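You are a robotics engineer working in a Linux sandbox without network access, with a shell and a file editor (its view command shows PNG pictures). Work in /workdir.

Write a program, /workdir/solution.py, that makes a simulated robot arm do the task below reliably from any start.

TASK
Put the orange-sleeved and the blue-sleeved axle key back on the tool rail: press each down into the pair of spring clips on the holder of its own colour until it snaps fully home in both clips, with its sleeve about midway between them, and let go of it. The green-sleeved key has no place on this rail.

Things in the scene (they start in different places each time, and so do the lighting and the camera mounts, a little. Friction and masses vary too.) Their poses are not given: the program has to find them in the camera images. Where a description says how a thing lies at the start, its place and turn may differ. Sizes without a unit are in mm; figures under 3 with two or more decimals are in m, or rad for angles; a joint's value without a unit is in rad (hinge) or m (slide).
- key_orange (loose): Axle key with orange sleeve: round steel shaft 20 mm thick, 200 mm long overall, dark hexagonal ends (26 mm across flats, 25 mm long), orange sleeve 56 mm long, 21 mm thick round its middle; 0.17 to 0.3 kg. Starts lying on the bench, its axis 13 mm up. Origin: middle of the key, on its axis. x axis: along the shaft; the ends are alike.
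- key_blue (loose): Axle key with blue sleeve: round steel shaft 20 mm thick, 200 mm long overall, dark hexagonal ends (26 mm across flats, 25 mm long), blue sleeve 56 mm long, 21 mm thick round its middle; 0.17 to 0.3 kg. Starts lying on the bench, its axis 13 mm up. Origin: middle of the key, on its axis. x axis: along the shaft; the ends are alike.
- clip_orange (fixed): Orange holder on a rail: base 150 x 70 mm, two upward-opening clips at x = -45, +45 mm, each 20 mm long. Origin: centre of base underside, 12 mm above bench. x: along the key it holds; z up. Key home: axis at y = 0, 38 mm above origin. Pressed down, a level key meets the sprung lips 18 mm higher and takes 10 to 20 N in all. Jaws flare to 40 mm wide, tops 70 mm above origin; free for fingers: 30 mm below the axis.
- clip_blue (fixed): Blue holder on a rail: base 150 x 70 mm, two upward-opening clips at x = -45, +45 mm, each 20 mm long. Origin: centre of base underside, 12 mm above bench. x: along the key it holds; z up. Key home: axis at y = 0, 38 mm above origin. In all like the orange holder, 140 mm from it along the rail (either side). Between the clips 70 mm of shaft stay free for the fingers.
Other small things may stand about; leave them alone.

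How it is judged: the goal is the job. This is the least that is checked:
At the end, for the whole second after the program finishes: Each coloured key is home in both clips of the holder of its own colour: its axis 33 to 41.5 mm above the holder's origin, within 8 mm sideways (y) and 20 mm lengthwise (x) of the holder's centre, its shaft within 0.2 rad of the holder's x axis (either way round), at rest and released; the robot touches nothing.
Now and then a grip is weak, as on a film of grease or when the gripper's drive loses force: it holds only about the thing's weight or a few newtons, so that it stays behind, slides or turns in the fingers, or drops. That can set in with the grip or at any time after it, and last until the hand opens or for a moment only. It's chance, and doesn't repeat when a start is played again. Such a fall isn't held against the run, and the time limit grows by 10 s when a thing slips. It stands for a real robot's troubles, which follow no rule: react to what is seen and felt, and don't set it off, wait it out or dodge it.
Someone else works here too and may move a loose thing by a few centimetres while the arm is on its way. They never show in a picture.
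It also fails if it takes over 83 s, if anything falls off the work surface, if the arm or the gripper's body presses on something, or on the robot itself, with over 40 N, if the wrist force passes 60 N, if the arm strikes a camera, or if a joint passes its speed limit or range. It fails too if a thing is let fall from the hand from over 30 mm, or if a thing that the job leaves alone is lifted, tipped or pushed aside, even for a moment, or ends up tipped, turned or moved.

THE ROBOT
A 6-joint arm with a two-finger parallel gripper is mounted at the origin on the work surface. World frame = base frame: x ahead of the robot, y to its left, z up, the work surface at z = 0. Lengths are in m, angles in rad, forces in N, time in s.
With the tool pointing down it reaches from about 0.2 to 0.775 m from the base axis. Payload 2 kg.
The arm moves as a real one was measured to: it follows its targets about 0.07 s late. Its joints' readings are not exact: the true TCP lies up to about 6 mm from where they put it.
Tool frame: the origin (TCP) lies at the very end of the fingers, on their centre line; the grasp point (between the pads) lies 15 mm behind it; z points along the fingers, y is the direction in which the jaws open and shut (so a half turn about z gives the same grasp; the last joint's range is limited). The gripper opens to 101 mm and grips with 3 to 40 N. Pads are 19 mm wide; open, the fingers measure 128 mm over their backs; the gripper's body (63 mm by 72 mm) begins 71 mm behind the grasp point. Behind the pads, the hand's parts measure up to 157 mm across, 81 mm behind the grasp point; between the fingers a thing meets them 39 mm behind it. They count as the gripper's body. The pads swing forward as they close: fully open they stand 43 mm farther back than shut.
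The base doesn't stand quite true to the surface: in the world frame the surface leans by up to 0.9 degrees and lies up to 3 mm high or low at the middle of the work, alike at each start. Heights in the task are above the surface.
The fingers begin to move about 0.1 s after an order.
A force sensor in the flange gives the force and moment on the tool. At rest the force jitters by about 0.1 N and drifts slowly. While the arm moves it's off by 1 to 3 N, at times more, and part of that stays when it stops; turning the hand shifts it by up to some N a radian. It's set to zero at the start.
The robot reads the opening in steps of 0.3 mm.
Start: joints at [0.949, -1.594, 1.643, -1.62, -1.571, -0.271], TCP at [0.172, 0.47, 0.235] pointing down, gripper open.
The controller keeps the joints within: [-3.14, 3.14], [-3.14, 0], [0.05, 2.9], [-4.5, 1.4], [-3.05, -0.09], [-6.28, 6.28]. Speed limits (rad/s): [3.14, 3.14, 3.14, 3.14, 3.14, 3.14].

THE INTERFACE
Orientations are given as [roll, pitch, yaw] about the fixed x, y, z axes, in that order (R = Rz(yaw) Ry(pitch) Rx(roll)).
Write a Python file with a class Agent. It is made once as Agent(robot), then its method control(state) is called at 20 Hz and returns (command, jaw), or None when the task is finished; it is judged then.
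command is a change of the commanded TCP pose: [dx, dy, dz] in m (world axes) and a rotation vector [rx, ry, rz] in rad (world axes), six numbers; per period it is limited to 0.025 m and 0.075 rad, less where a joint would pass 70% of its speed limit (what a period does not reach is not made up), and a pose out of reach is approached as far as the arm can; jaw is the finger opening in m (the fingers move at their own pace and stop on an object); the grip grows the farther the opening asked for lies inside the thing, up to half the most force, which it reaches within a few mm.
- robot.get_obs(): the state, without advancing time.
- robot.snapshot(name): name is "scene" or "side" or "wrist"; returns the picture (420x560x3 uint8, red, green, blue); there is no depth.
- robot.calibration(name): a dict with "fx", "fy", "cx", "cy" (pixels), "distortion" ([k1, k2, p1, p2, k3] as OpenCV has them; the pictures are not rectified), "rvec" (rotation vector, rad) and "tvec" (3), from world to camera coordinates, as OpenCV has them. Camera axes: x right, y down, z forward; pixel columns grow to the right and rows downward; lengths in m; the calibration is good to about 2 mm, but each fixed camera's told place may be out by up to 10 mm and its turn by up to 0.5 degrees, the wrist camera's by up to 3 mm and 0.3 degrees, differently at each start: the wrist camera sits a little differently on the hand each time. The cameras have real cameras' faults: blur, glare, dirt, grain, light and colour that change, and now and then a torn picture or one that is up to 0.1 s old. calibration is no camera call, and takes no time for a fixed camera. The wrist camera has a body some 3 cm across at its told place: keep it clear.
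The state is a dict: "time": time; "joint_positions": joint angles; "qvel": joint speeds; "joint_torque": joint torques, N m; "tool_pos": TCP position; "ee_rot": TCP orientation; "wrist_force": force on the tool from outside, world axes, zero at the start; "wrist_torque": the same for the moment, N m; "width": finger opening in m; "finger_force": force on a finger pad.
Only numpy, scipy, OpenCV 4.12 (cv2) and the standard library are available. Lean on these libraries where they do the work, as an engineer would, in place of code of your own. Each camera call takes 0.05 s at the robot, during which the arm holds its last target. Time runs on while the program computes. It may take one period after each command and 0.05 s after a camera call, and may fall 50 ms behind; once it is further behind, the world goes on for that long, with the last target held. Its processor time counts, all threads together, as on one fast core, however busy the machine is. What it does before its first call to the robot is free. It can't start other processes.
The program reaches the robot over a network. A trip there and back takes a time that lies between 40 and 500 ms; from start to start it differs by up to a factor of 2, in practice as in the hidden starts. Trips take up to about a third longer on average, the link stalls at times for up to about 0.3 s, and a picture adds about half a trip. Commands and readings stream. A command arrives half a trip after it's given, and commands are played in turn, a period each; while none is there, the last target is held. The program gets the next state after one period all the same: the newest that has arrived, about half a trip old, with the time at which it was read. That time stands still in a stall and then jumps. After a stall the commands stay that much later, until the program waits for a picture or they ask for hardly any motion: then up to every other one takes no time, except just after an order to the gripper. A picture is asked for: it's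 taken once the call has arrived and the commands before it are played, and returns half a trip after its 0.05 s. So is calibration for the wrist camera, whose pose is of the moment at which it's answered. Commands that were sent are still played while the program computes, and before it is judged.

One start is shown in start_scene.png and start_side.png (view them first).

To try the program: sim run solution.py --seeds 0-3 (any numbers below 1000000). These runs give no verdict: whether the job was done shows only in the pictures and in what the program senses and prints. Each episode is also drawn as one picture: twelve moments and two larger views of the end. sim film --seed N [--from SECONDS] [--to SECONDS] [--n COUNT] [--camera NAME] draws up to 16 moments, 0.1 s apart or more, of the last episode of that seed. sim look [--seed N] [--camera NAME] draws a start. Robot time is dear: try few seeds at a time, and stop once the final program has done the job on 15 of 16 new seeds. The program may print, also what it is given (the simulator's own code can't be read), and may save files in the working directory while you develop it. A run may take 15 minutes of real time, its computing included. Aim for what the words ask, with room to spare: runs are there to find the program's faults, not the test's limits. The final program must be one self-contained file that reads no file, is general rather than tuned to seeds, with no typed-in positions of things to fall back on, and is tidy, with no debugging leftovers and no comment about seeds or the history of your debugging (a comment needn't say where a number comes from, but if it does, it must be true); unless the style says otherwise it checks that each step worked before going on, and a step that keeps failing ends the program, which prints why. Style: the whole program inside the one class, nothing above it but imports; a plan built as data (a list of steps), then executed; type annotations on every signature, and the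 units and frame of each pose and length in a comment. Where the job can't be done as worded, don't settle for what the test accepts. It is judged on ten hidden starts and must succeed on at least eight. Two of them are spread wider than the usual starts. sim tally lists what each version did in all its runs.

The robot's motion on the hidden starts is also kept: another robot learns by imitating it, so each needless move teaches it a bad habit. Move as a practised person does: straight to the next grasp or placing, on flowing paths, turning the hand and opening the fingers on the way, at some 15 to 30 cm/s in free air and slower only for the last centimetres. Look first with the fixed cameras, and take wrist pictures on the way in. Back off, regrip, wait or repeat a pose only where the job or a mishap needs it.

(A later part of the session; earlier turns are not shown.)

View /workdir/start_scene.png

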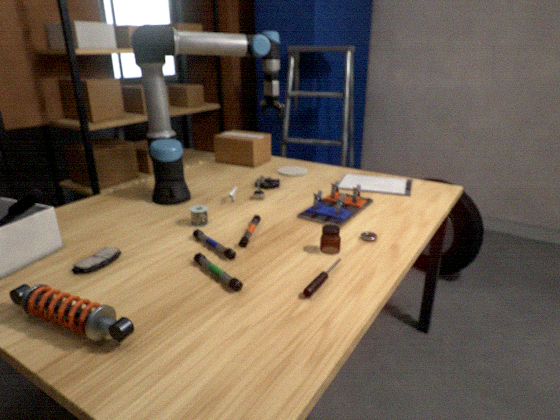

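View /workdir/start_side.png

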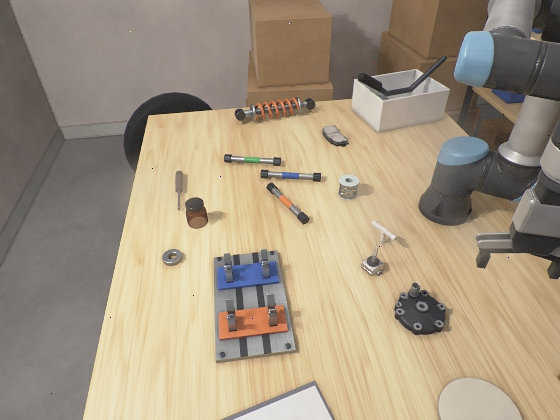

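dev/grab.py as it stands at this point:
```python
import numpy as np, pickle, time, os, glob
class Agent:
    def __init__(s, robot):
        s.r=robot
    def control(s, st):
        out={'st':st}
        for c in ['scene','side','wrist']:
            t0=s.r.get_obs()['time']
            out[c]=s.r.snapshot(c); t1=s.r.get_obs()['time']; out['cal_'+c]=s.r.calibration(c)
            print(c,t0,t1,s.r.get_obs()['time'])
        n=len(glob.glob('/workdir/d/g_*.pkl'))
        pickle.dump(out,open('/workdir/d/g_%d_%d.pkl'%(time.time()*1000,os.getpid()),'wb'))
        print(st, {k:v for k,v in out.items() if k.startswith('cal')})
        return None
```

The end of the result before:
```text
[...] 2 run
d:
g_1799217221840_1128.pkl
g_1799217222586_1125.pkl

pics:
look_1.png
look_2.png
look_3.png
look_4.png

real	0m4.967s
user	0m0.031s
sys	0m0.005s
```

```bash
cd /workdir; sim run dev/grab.py --seeds 2-17 | grep -E "seed|wrist 0"; cat > dev/mont.py <<'E'
import pickle,glob,cv2,numpy as np
fs=sorted(glob.glob('d/g_*.pkl'))
D=[pickle.load(open(f,'rb')) for f in fs]
def rect(d,c,z=0.013,s=0.002):
    k=d['cal_'+c]
    X,Y=np.meshgrid(np.arange(0.1,0.9,s),np.arange(0.5,-0.55,-s))
    P=np.stack([X,Y,X*0+z],-1).reshape(-1,3)
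    K=np.array([[k['fx'],0,k['cx']],[0,k['fy'],k['cy']],[0,0,1]])
    uv=cv2.projectPoints(P,k['rvec'],k['tvec'],K,k['distortion'])[0].reshape(*X.shape,2).astype('f4')
    return cv2.remap(d[c],uv,None,cv2.INTER_CUBIC)
for c in ['side','scene']:
    ims=[d[c] for d in D[:12]]
    cv2.imwrite('pics/m_%s.png'%c,np.vstack([np.hstack(ims[i:i+3]) for i in range(0,12,3)])[...,::-1])
ims=[rect(d,'side') for d in D[:18]]
cv2.imwrite('pics/m_rect.png',np.vstack([np.hstack(ims[i:i+6]) for i in range(0,18,6)])[...,::-1])
for d in D[:4]:
  for c in ['side','scene','wrist']:
    k=d['cal_'+c];R=cv2.Rodrigues(k['rvec'])[0];print(c,-R.T@k['tvec'])
from scipy.spatial.transform import Rotation as Ro
for d in D[:4]:
  Rt=Ro.from_euler('xyz',d['st']['ee_rot']).as_matrix();k=d['cal_wrist'];R=cv2.Rodrigues(k['rvec'])[0]
  print(Rt.T@(-R.T@k['tvec']-d['st']['tool_pos']));print((Rt.T@R.T).round(4))
E
python3 dev/mont.py
```

```text
seed 2: ran (1.87 s)
    wrist 0.3583 0.4833 0.5417
seed 3: ran (1.8 s)
    wrist 0.2583 0.4083 0.475
seed 4: ran (1.89 s)
    wrist 0.3 0.4667 0.55
seed 5: ran (2.0 s)
    wrist 0.4583 0.6083 0.6667
seed 6: ran (1.82 s)
    wrist 0.2667 0.4167 0.4833
seed 7: ran (1.92 s)
    wrist 0.325 0.5083 0.5833
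seed 8: ran (1.73 s)
    wrist 0.2333 0.3583 0.4083
seed 9: ran (1.76 s)
    wrist 0.2333 0.375 0.4333
seed 10: ran (1.77 s)
    wrist 0.2333 0.3833 0.4417
seed 11: ran (1.81 s)
    wrist 0.25 0.4083 0.4833
seed 12: ran (1.73 s)
    wrist 0.2333 0.3583 0.4083
seed 13: ran (1.76 s)
    wrist 0.25 0.3833 0.4333
seed 14: ran (1.73 s)
    wrist 0.225 0.3583 0.4083
seed 15: ran (1.84 s)
    wrist 0.2667 0.425 0.5
seed 16: ran (1.87 s)
    wrist 0.2833 0.4583 0.5417
seed 17: ran (1.69 s)
    wrist 0.2167 0.3333 0.375
side [0.59884703 0.87760939 0.79047424]
scene [ 1.20099185 -1.06897976  0.51803265]
wrist [0.21378209 0.54997405 0.40851348]
side [0.59971139 0.86352499 0.77436058]
scene [ 1.19559161 -1.04690341  0.55885299]
wrist [0.21378214 0.54997418 0.40851445]
side [0.57913855 0.89118656 0.77699582]
scene [ 1.21433363 -1.05188804  0.54238204]
wrist [0.21378233 0.54997449 0.40851373]
side [0.59674429 0.88290883 0.81341658]
scene [ 1.2132373  -1.03593849  0.54005016]
wrist [0.2137828  0.54997487 0.40851229]
[ 0.08995079  0.01177984 -0.17351706]
[[-9.000e-04 -9.175e-01 -3.977e-01]
 [ 1.000e+00 -8.000e-04 -4.000e-04]
 [ 1.000e-04 -3.977e-01  9.175e-01]]
[ 0.08995678  0.01177658 -0.17353425]
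[[-9.000e-04 -9.175e-01 -3.977e-01]
 [ 1.000e+00 -8.000e-04 -4.000e-04]
 [ 0.000e+00 -3.977e-01  9.175e-01]]
[ 0.08995211  0.01178412 -0.17351927]
[[-9.000e-04 -9.175e-01 -3.977e-01]
 [ 1.000e+00 -8.000e-04 -4.000e-04]
 [ 0.000e+00 -3.977e-01  9.175e-01]]
[ 0.0899534   0.01178467 -0.17353213]
[[-9.000e-04 -9.175e-01 -3.977e-01]
 [ 1.000e+00 -8.000e-04 -4.000e-04]
 [ 1.000e-04 -3.977e-01  9.175e-01]]
```

View /workdir/pics/m_side.png

View /workdir/pics/m_scene.png

View /workdir/pics/m_rect.png

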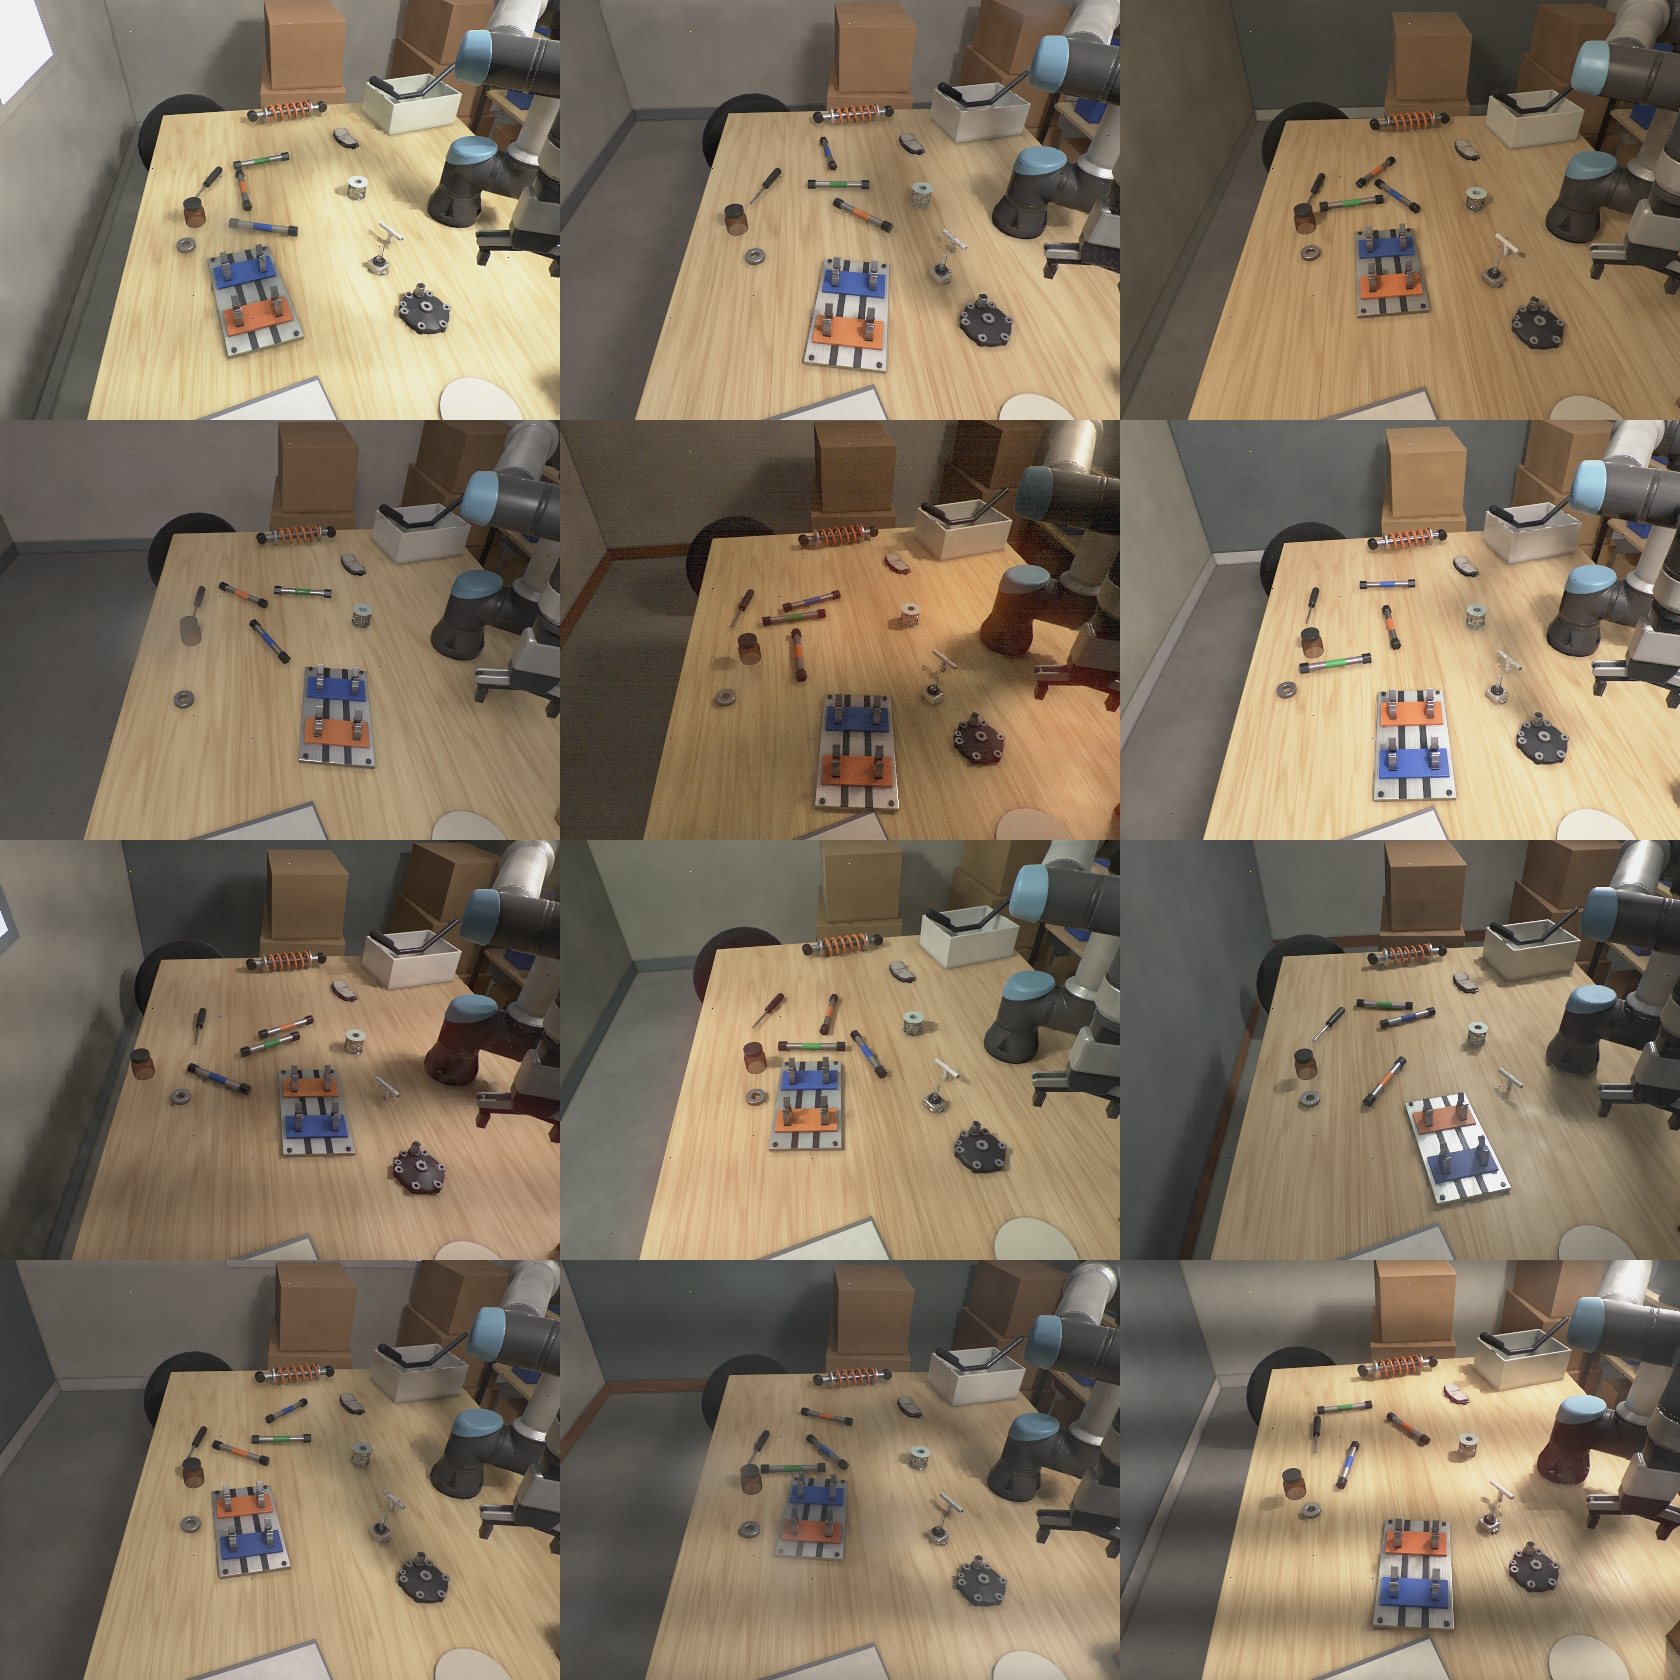

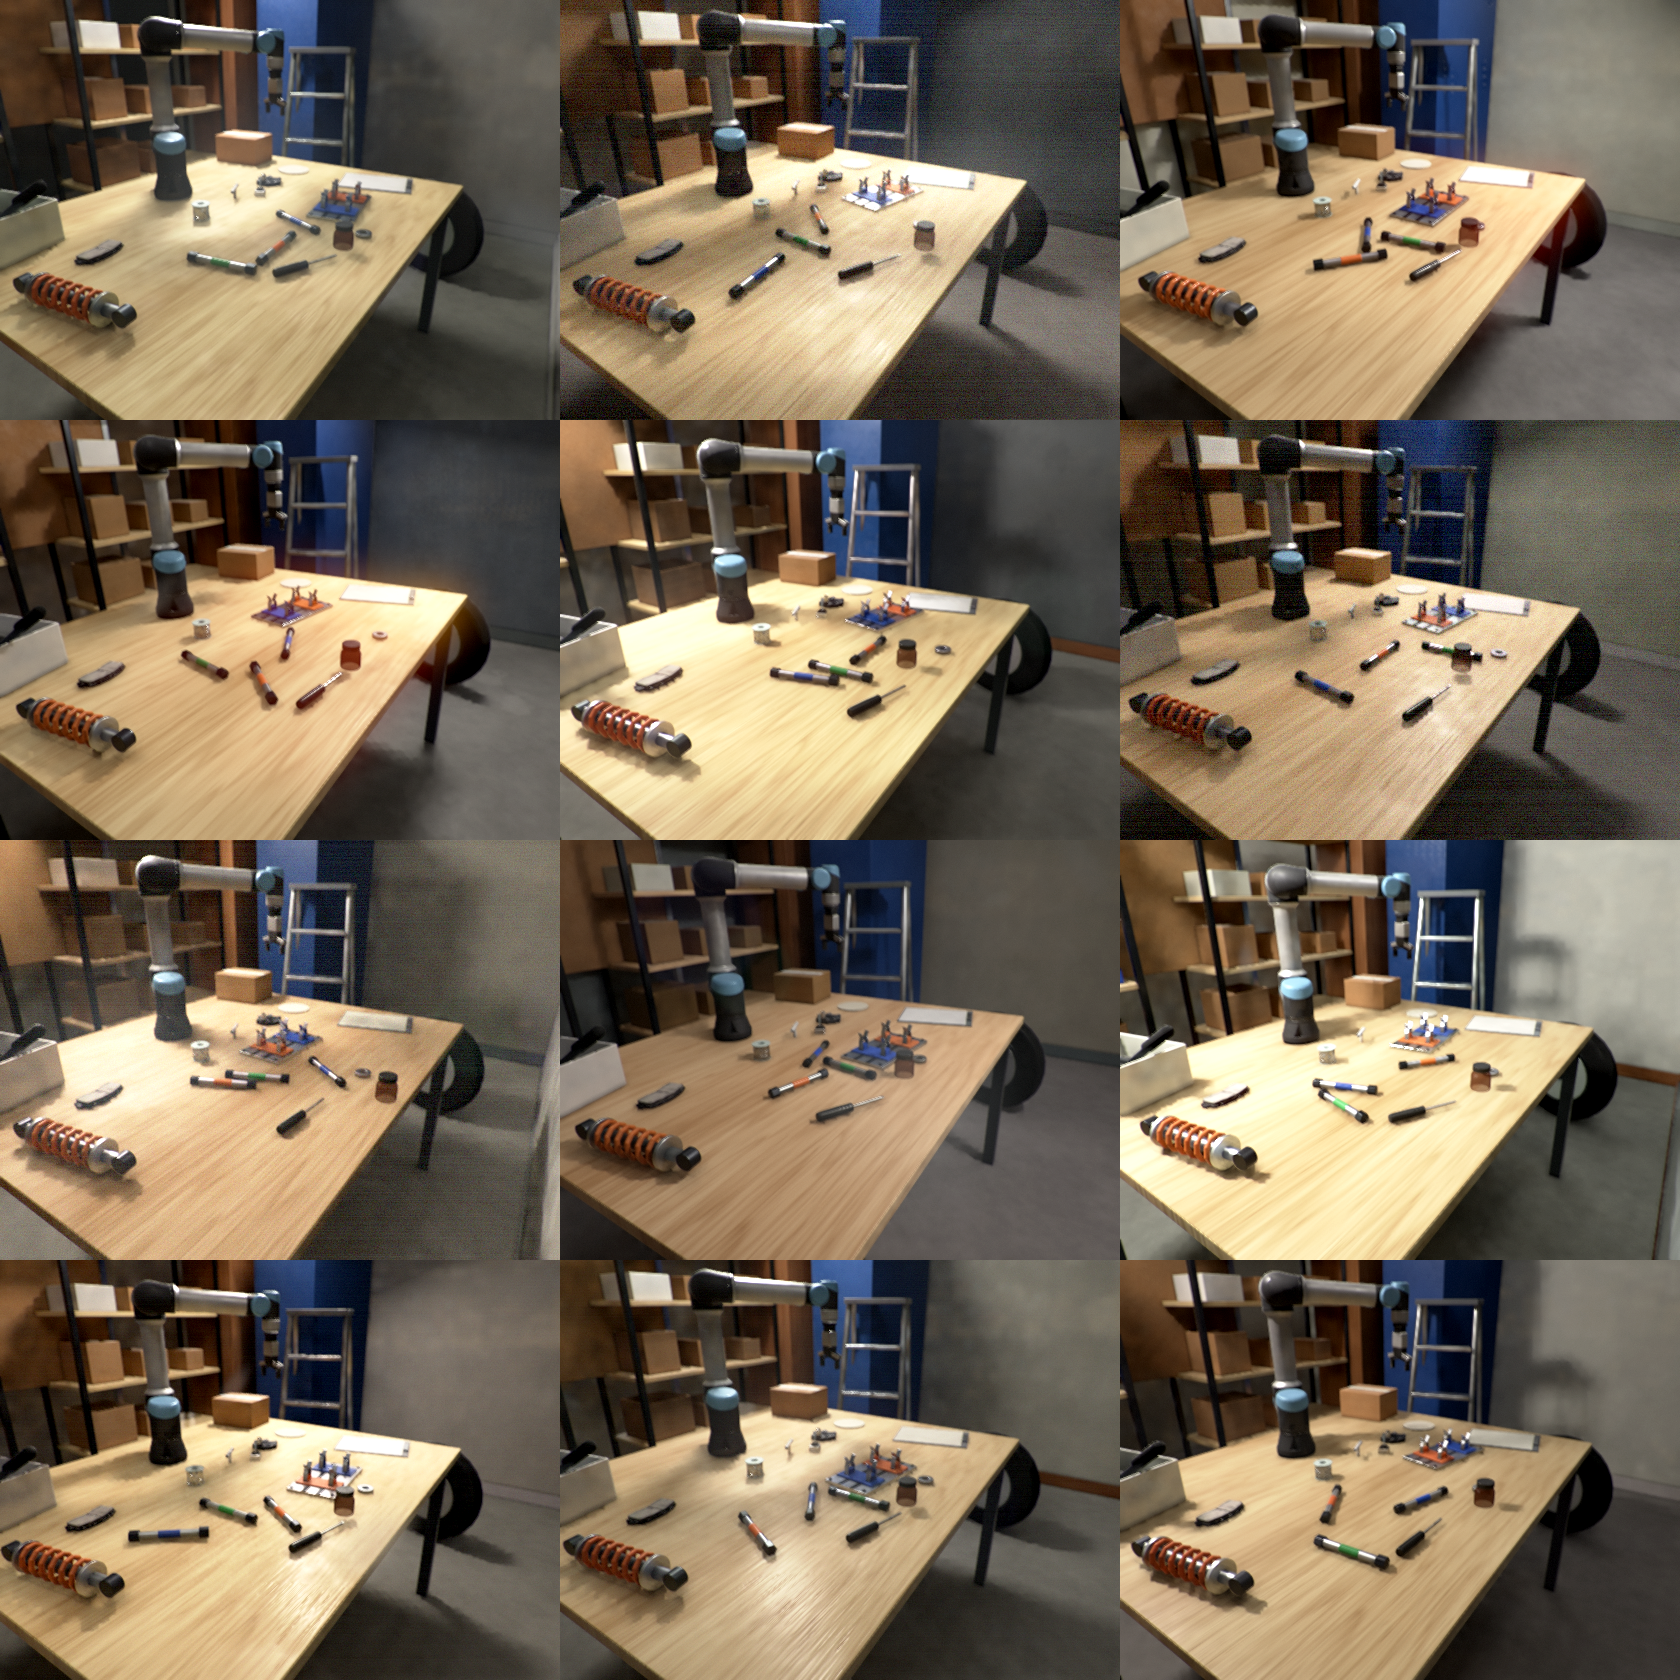

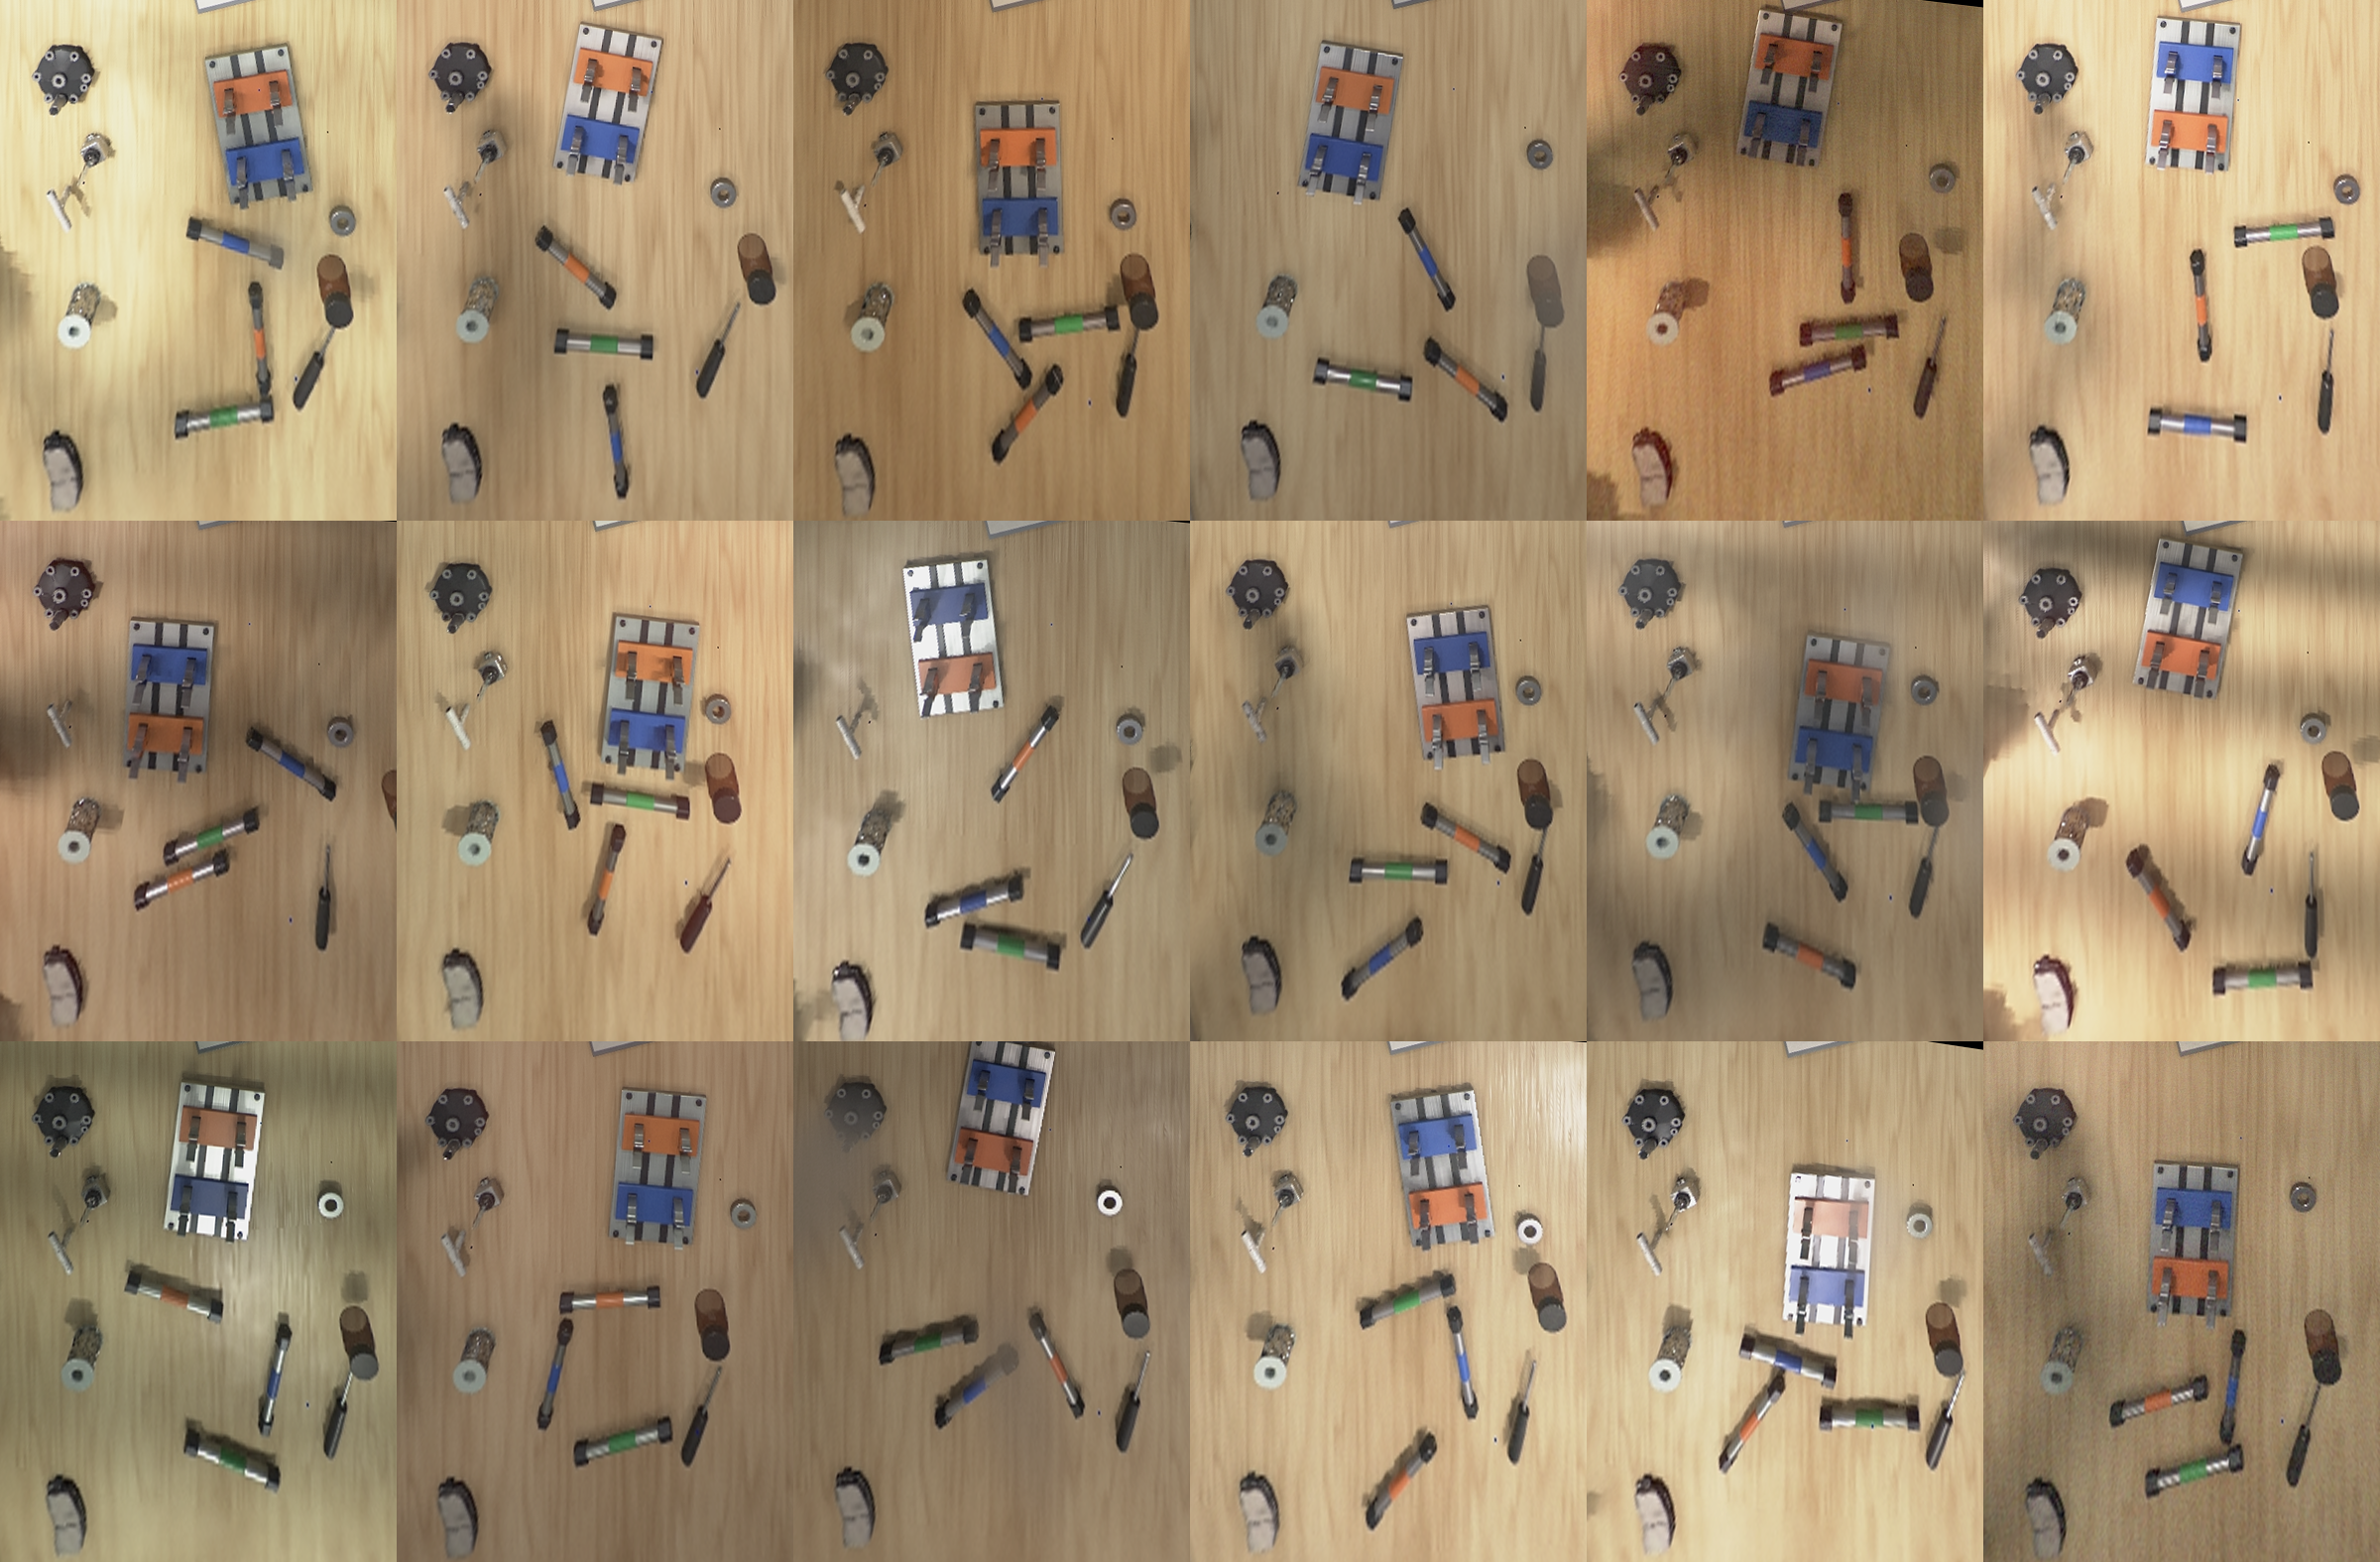

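```bash
cd /workdir; cat > dev/feat.py <<'E'
import pickle,glob,cv2,numpy as np
fs=sorted(glob.glob('d/g_*.pkl'))
D=[pickle.load(open(f,'rb')) for f in fs]
def rect(d,c,z=0.013,s=0.002):
    k=d['cal_'+c]
    X,Y=np.meshgrid(np.arange(0.3,0.9,s),np.arange(0.5,-0.55,-s))
    P=np.stack([X,Y,X*0+z],-1).reshape(-1,3)
    K=np.array([[k['fx'],0,k['cx']],[0,k['fy'],k['cy']],[0,0,1]])
    uv=cv2.projectPoints(P,k['rvec'],k['tvec'],K,k['distortion'])[0].reshape(*X.shape,2).astype('f4')
    return cv2.remap(d[c],uv,None,cv2.INTER_LINEAR)
rows=[[],[],[]]
for i in [0,3,4,6,8,14,16]:
    im=cv2.GaussianBlur(rect(D[i],'side').astype('f4'),(0,0),1)
    L=np.log(im+12)
    a=L[...,0]-L[...,1];b=L[...,2]-L[...,1];l=L.mean(-1)
    print(i,np.median(a),np.median(b))
    for r,f in zip(rows,[a,b,l]): r.append(np.clip(128+(f-np.median(f))*(170 if f is not l else 100),0,255))
cv2.imwrite('pics/t.png',np.vstack([np.hstack(r) for r in rows]))
E
python3 dev/feat.py
```

View /workdir/pics/t.png

```text
0 0.0875597 -0.25946474
3 0.13314247 -0.22819853
4 0.22500467 -0.35158396
6 0.16625547 -0.22563887
8 0.11449051 -0.21088457
14 0.13372993 -0.20470428
16 0.108760834 -0.22006416
[ WARN:0@0.426] global loadsave.cpp:1063 imwrite_ Unsupported depth image for selected encoder is fallbacked to CV_8U.
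```

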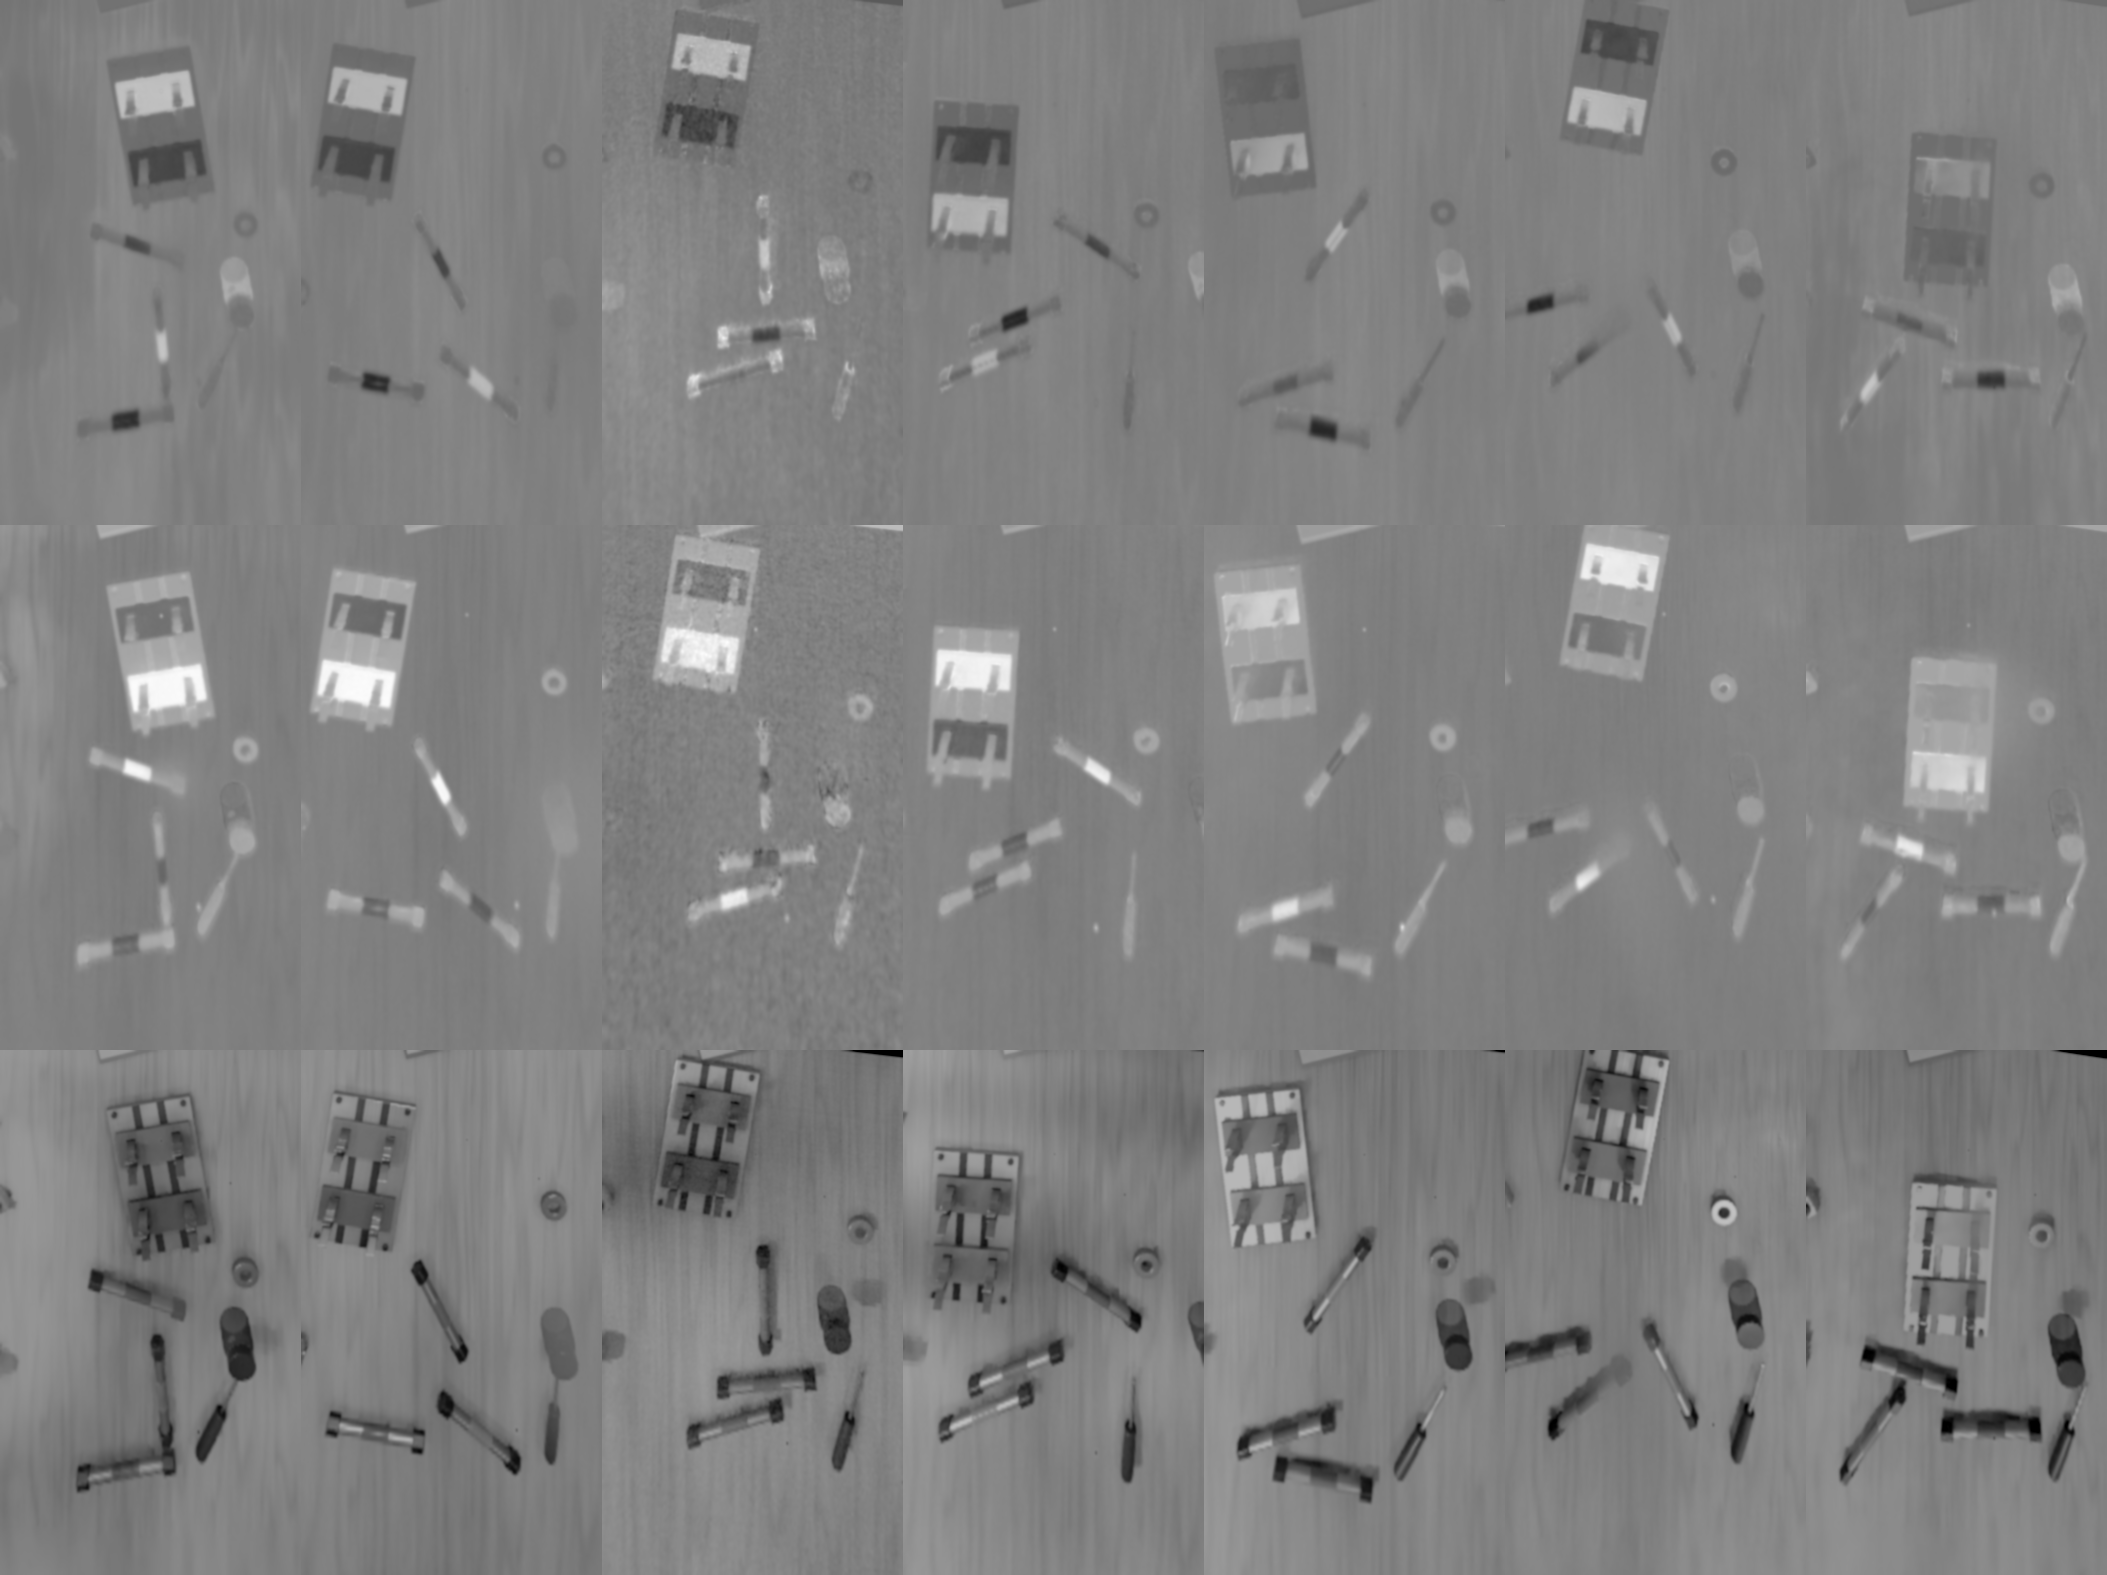

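```bash
cd /workdir; cat > dev/per.py <<'E'
import cv2, numpy as np
from scipy import ndimage
from scipy.spatial.transform import Rotation
class P:
    ORANGE,BLUE,DARK=0,1,2
    def make_view(self,img,cal):
        K=np.array([[cal['fx'],0,cal['cx']],[0,cal['fy'],cal['cy']],[0,0,1]])
        R=cv2.Rodrigues(cal['rvec'])[0];t=np.asarray(cal['tvec'])
        im=cv2.GaussianBlur(cv2.undistort(img,K,cal['distortion']).astype('f4'),(0,0),0.8)
        r,g,b=cv2.split(cv2.log(im+15))
        return dict(maps=[1.3*r-g-0.3*b,b-0.7*g-0.3*r,-(r+g+b)/3],K=K,R=R,eye=-R.T@t,img=cv2.undistort(img,K,cal['distortion']))
    def project(self,v,p):
        q=(p-v['eye'])@(v['K']@v['R']).T
        return q[...,:2]/np.maximum(q[...,2:],1e-3)
    def sample(self,v,ch,uv):
        return ndimage.map_coordinates(v['maps'][ch],[uv[...,1],uv[...,0]],order=1,cval=np.nan)
    def peaks(self,v,ch,z,size,count):
        step=.004
        g=np.stack(np.meshgrid(np.arange(.1,.9,step),np.arange(-.65,.65,step),[z]),-1)[:,:,0]
        f=self.sample(v,ch,self.project(v,g)).astype('f4');f[np.isnan(f)]=np.nanmedian(f)
        f=cv2.GaussianBlur(f,(0,0),size/step)-cv2.GaussianBlur(f,(0,0),2.5*size/step)
        m=(f==cv2.dilate(f,np.ones((5,5))))
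        return g[m][np.argsort(-f[m])[:count]]
    def key_score(self,v,ch,poses):
        c=poses[:,None,:3];y=poses[:,3]
        d=np.stack([np.cos(y),np.sin(y),0*y],-1)[:,None]
        n=np.cross(d,c-v['eye']);n/=np.linalg.norm(n,axis=-1,keepdims=True)
        def at(k,s,l):
            return self.sample(v,k,self.project(v,c+np.array(s)[:,None]*d+np.array(l)[:,None]*n))
        sl=at(ch,[-.016,0,.016,-.016,.016,-.016,.016,-.05,.05],[0,0,0,.022,.022,-.022,-.022,0,0])
        core=sl[:,:3].mean(1)
        terms=[2*(core-sl[:,3:5].mean(1)),2*(core-sl[:,5:7].mean(1)),2*(core-sl[:,7]),2*(core-sl[:,8])]
        for e in(-1,1):
            h=at(2,e*np.array([.088,.088,.088,.088,.12]),[-.005,.005,-.027,.027,0])
            terms.append(h[:,:2].mean(1)-np.median(h[:,2:],axis=1))
        t=np.clip(np.nan_to_num(np.array(terms)),.02,1)
        return np.exp(np.average(np.log(t),axis=0,weights=[1,1,1,1,2,2]))
    def rail_score(self,v,poses):
        y=poses[:,3];c=poses[:,None,:3]
        d=np.stack([np.cos(y),np.sin(y),0*y],-1)[:,None];n=np.stack([-np.sin(y),np.cos(y),0*y],-1)[:,None]
        ins=np.array([[-.067,-.02],[-.067,.02],[.067,-.02],[.067,.02],[-.015,.025],[.015,.025],[-.015,-.025],[.015,-.025]])
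        out=np.array([[-.085,-.02],[-.085,.02],[.085,-.02],[.085,.02],[-.015,.052],[.015,.052],[-.015,-.052],[.015,-.052]])
        T=[]
        for ch in(0,1):
            a,b=[self.sample(v,ch,self.project(v,c+p[:,:1]*d+(p[:,1:]+.14*ch)*n)) for p in(ins,out)]
            T.append(np.clip(np.nan_to_num(a-b),0,.3).mean(1))
        return np.sqrt(T[0]*T[1])/.3
    def search(self,score,centres,span):
        yaws=np.arange(0,span,.07)
        H=np.c_[np.repeat(centres,len(yaws),0),np.tile(yaws,len(centres))]
        s=score(H).reshape(len(centres),-1)
        best=H.reshape(len(centres),-1,4)[np.arange(len(centres)),s.argmax(1)][np.argsort(-s.max(1))[:3]]
        G=np.stack(np.meshgrid(np.linspace(-.012,.012,7),np.linspace(-.012,.012,7),[0],np.linspace(-.09,.09,7)),-1).reshape(-1,4)
        H=(best[:,None]+G).reshape(-1,4);s=score(H)
        self.all=s.reshape(3,-1).max(1)
        return H[s.argmax()],s.max()
    def find_key(self,v,ch):
        return self.search(lambda H:self.key_score(v,ch,H),self.peaks(v,ch,.013,.008,20),np.pi)
    def find_rail(self,v):
        return self.search(lambda H:self.rail_score(v,H),self.peaks(v,0,.02,.035,5),2*np.pi)
if __name__=='__main__':
    import pickle,glob,time
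    p=P();ims=[]
    for f in sorted(glob.glob('d/g_*.pkl')):
        d=pickle.load(open(f,'rb'));res={}
        for c in['side','scene']:
            t=time.time();v=p.make_view(d[c],d['cal_'+c]);r=[];al=[]
            for k in range(3):
                r.append(p.find_key(v,k) if k<2 else p.find_rail(v));al.append(p.all.round(2))
            res[c]=r
            print(c,*al,round(time.time()-t,3),end=' | ')
        print([(np.round((a[0]-b[0])[[0,1,3]]*1000)).tolist() for a,b in zip(res['side'],res['scene'])])
E
python3 dev/per.py
```

```text
side [0.81 0.49 0.45] [0.81 0.55 0.39] [1.   0.42 0.33] 0.043 | scene [0.8  0.45 0.58] [0.76 0.56 0.43] [0.76 0.58 0.44] 0.035 | [[-12.0, -4.0, -40.0], [0.0, 20.0, 0.0], [4.0, 4.0, -50.0]]
side [0.93 0.39 0.44] [0.89 0.46 0.39] [1.   0.27 0.28] 0.036 | scene [0.69 0.36 0.37] [1.   0.39 0.33] [0.46 0.54 0.26] 0.034 | [[32.0, -8.0, -30.0], [8.0, 8.0, 90.0], [-24.0, -28.0, 140.0]]
side [0.98 0.35 0.28] [0.98 0.47 0.44] [1.   0.36 0.31] 0.035 | scene [1.   0.65 0.57] [1.   0.61 0.64] [0.74 0.59 0.4 ] 0.037 | [[-24.0, 20.0, -80.0], [4.0, 8.0, 20.0], [-52.0, 20.0, 330.0]]
side [0.93 0.37 0.36] [0.99 0.99 0.4 ] [1.   0.3  0.26] 0.037 | scene [1.   0.58 0.48] [0.81 0.49 0.41] [0.94 0.4  0.47] 0.034 | [[24.0, 16.0, 30.0], [28.0, -12.0, 30.0], [4.0, 0.0, 10.0]]
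side [0.88 0.54 0.49] [0.86 0.5  0.5 ] [1.   0.36 0.26] 0.036 | scene [1.   0.52 0.56] [1.   1.   0.58] [0.89 0.38 0.34] 0.035 | [[16.0, -4.0, 50.0], [20.0, 28.0, -10.0], [0.0, -16.0, -20.0]]
side [0.95 0.42 0.46] [0.81 0.81 0.4 ] [1.   0.32 0.25] 0.036 | scene [1.   0.52 0.66] [1.   0.63 0.66] [0.79 0.55 0.38] 0.035 | [[-4.0, 16.0, 100.0], [4.0, 52.0, 3120.0], [4.0, 8.0, 30.0]]
side [0.76 0.46 0.44] [0.94 0.5  0.3 ] [1.   0.29 0.31] 0.037 | scene [1.   0.99 0.48] [0.94 0.58 0.39] [0.92 0.48 0.41] 0.034 | [[-4.0, 32.0, -40.0], [12.0, 4.0, -100.0], [-8.0, 0.0, -30.0]]
side [0.82 0.49 0.41] [0.89 0.53 0.46] [1.   0.49 0.32] 0.035 | scene [0.85 0.57 0.48] [0.94 0.5  0.41] [0.73 0.45 0.41] 0.035 | [[-8.0, 4.0, 40.0], [8.0, -4.0, 10.0], [-12.0, -16.0, 80.0]]
side [0.71 0.71 0.39] [0.89 0.89 0.32] [0.87 0.29 0.24] 0.037 | scene [1.  1.  0.5] [1.   0.62 0.48] [0.83 0.5  0.44] 0.035 | [[-44.0, 32.0, 110.0], [-40.0, 28.0, 0.0], [-36.0, 44.0, 40.0]]
side [0.97 0.96 0.46] [0.93 0.45 0.33] [1.   0.34 0.27] 0.038 | scene [1.   0.78 0.77] [1.   1.   0.72] [0.65 0.42 0.42] 0.036 | [[16.0, 40.0, 60.0], [12.0, 56.0, 130.0], [32.0, 8.0, -260.0]]
side [0.8  0.35 0.36] [0.79 0.38 0.35] [0.99 0.32 0.25] 0.036 | scene [0.94 0.55 0.46] [0.65 0.43 0.43] [0.84 0.52 0.5 ] 0.035 | [[0.0, 32.0, -30.0], [-4.0, 0.0, 120.0], [-20.0, 0.0, 30.0]]
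side [0.94 0.45 0.31] [0.84 0.44 0.43] [1.   0.28 0.34] 0.039 | scene [1.   0.77 0.61] [1.   0.69 0.55] [0.96 0.48 0.49] 0.034 | [[20.0, 4.0, -30.0], [20.0, 16.0, 50.0], [4.0, 4.0, -10.0]]
side [0.92 0.42 0.31] [0.78 0.4  0.3 ] [0.95 0.32 0.35] 0.036 | scene [1.   0.45 0.53] [0.96 0.44 0.34] [0.71 0.44 0.25] 0.035 | [[-20.0, 40.0, 20.0], [-16.0, 16.0, 40.0], [-32.0, 36.0, 140.0]]
side [0.7  0.68 0.37] [0.86 0.4  0.41] [1.   0.34 0.33] 0.036 | scene [1.   0.62 0.54] [1.   0.5  0.52] [0.75 0.39 0.37] 0.035 | [[-12.0, 28.0, 70.0], [-24.0, 4.0, 70.0], [-52.0, 8.0, 300.0]]
side [0.76 0.45 0.32] [0.65 0.41 0.5 ] [1.   0.22 0.19] 0.036 | scene [0.93 0.49 0.51] [0.88 0.88 0.53] [0.88 0.36 0.23] 0.035 | [[4.0, -4.0, 0.0], [-28.0, 28.0, 50.0], [-24.0, 8.0, -20.0]]
side [0.95 0.35 0.41] [0.85 0.49 0.41] [1.   0.59 0.27] 0.036 | scene [0.92 0.98 0.64] [0.98 0.5  0.44] [0.91 0.51 0.47] 0.034 | [[-4.0, 16.0, -10.0], [24.0, -36.0, 30.0], [20.0, -16.0, 40.0]]
side [0.93 0.39 0.37] [0.99 0.48 0.43] [0.32 0.31 0.28] 0.035 | scene [0.65 0.72 0.55] [0.76 0.38 0.36] [0.7  0.32 0.31] 0.036 | [[-12.0, 16.0, -100.0], [0.0, 8.0, -30.0], [-168.0, -184.0, 1750.0]]
side [0.78 0.45 0.48] [0.82 0.34 0.38] [1.   0.34 0.29] 0.037 | scene [1.   0.57 0.49] [1.   0.52 0.45] [0.65 0.57 0.44] 0.035 | [[-12.0, 28.0, 90.0], [-12.0, -8.0, 60.0], [-48.0, 8.0, -290.0]]
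```

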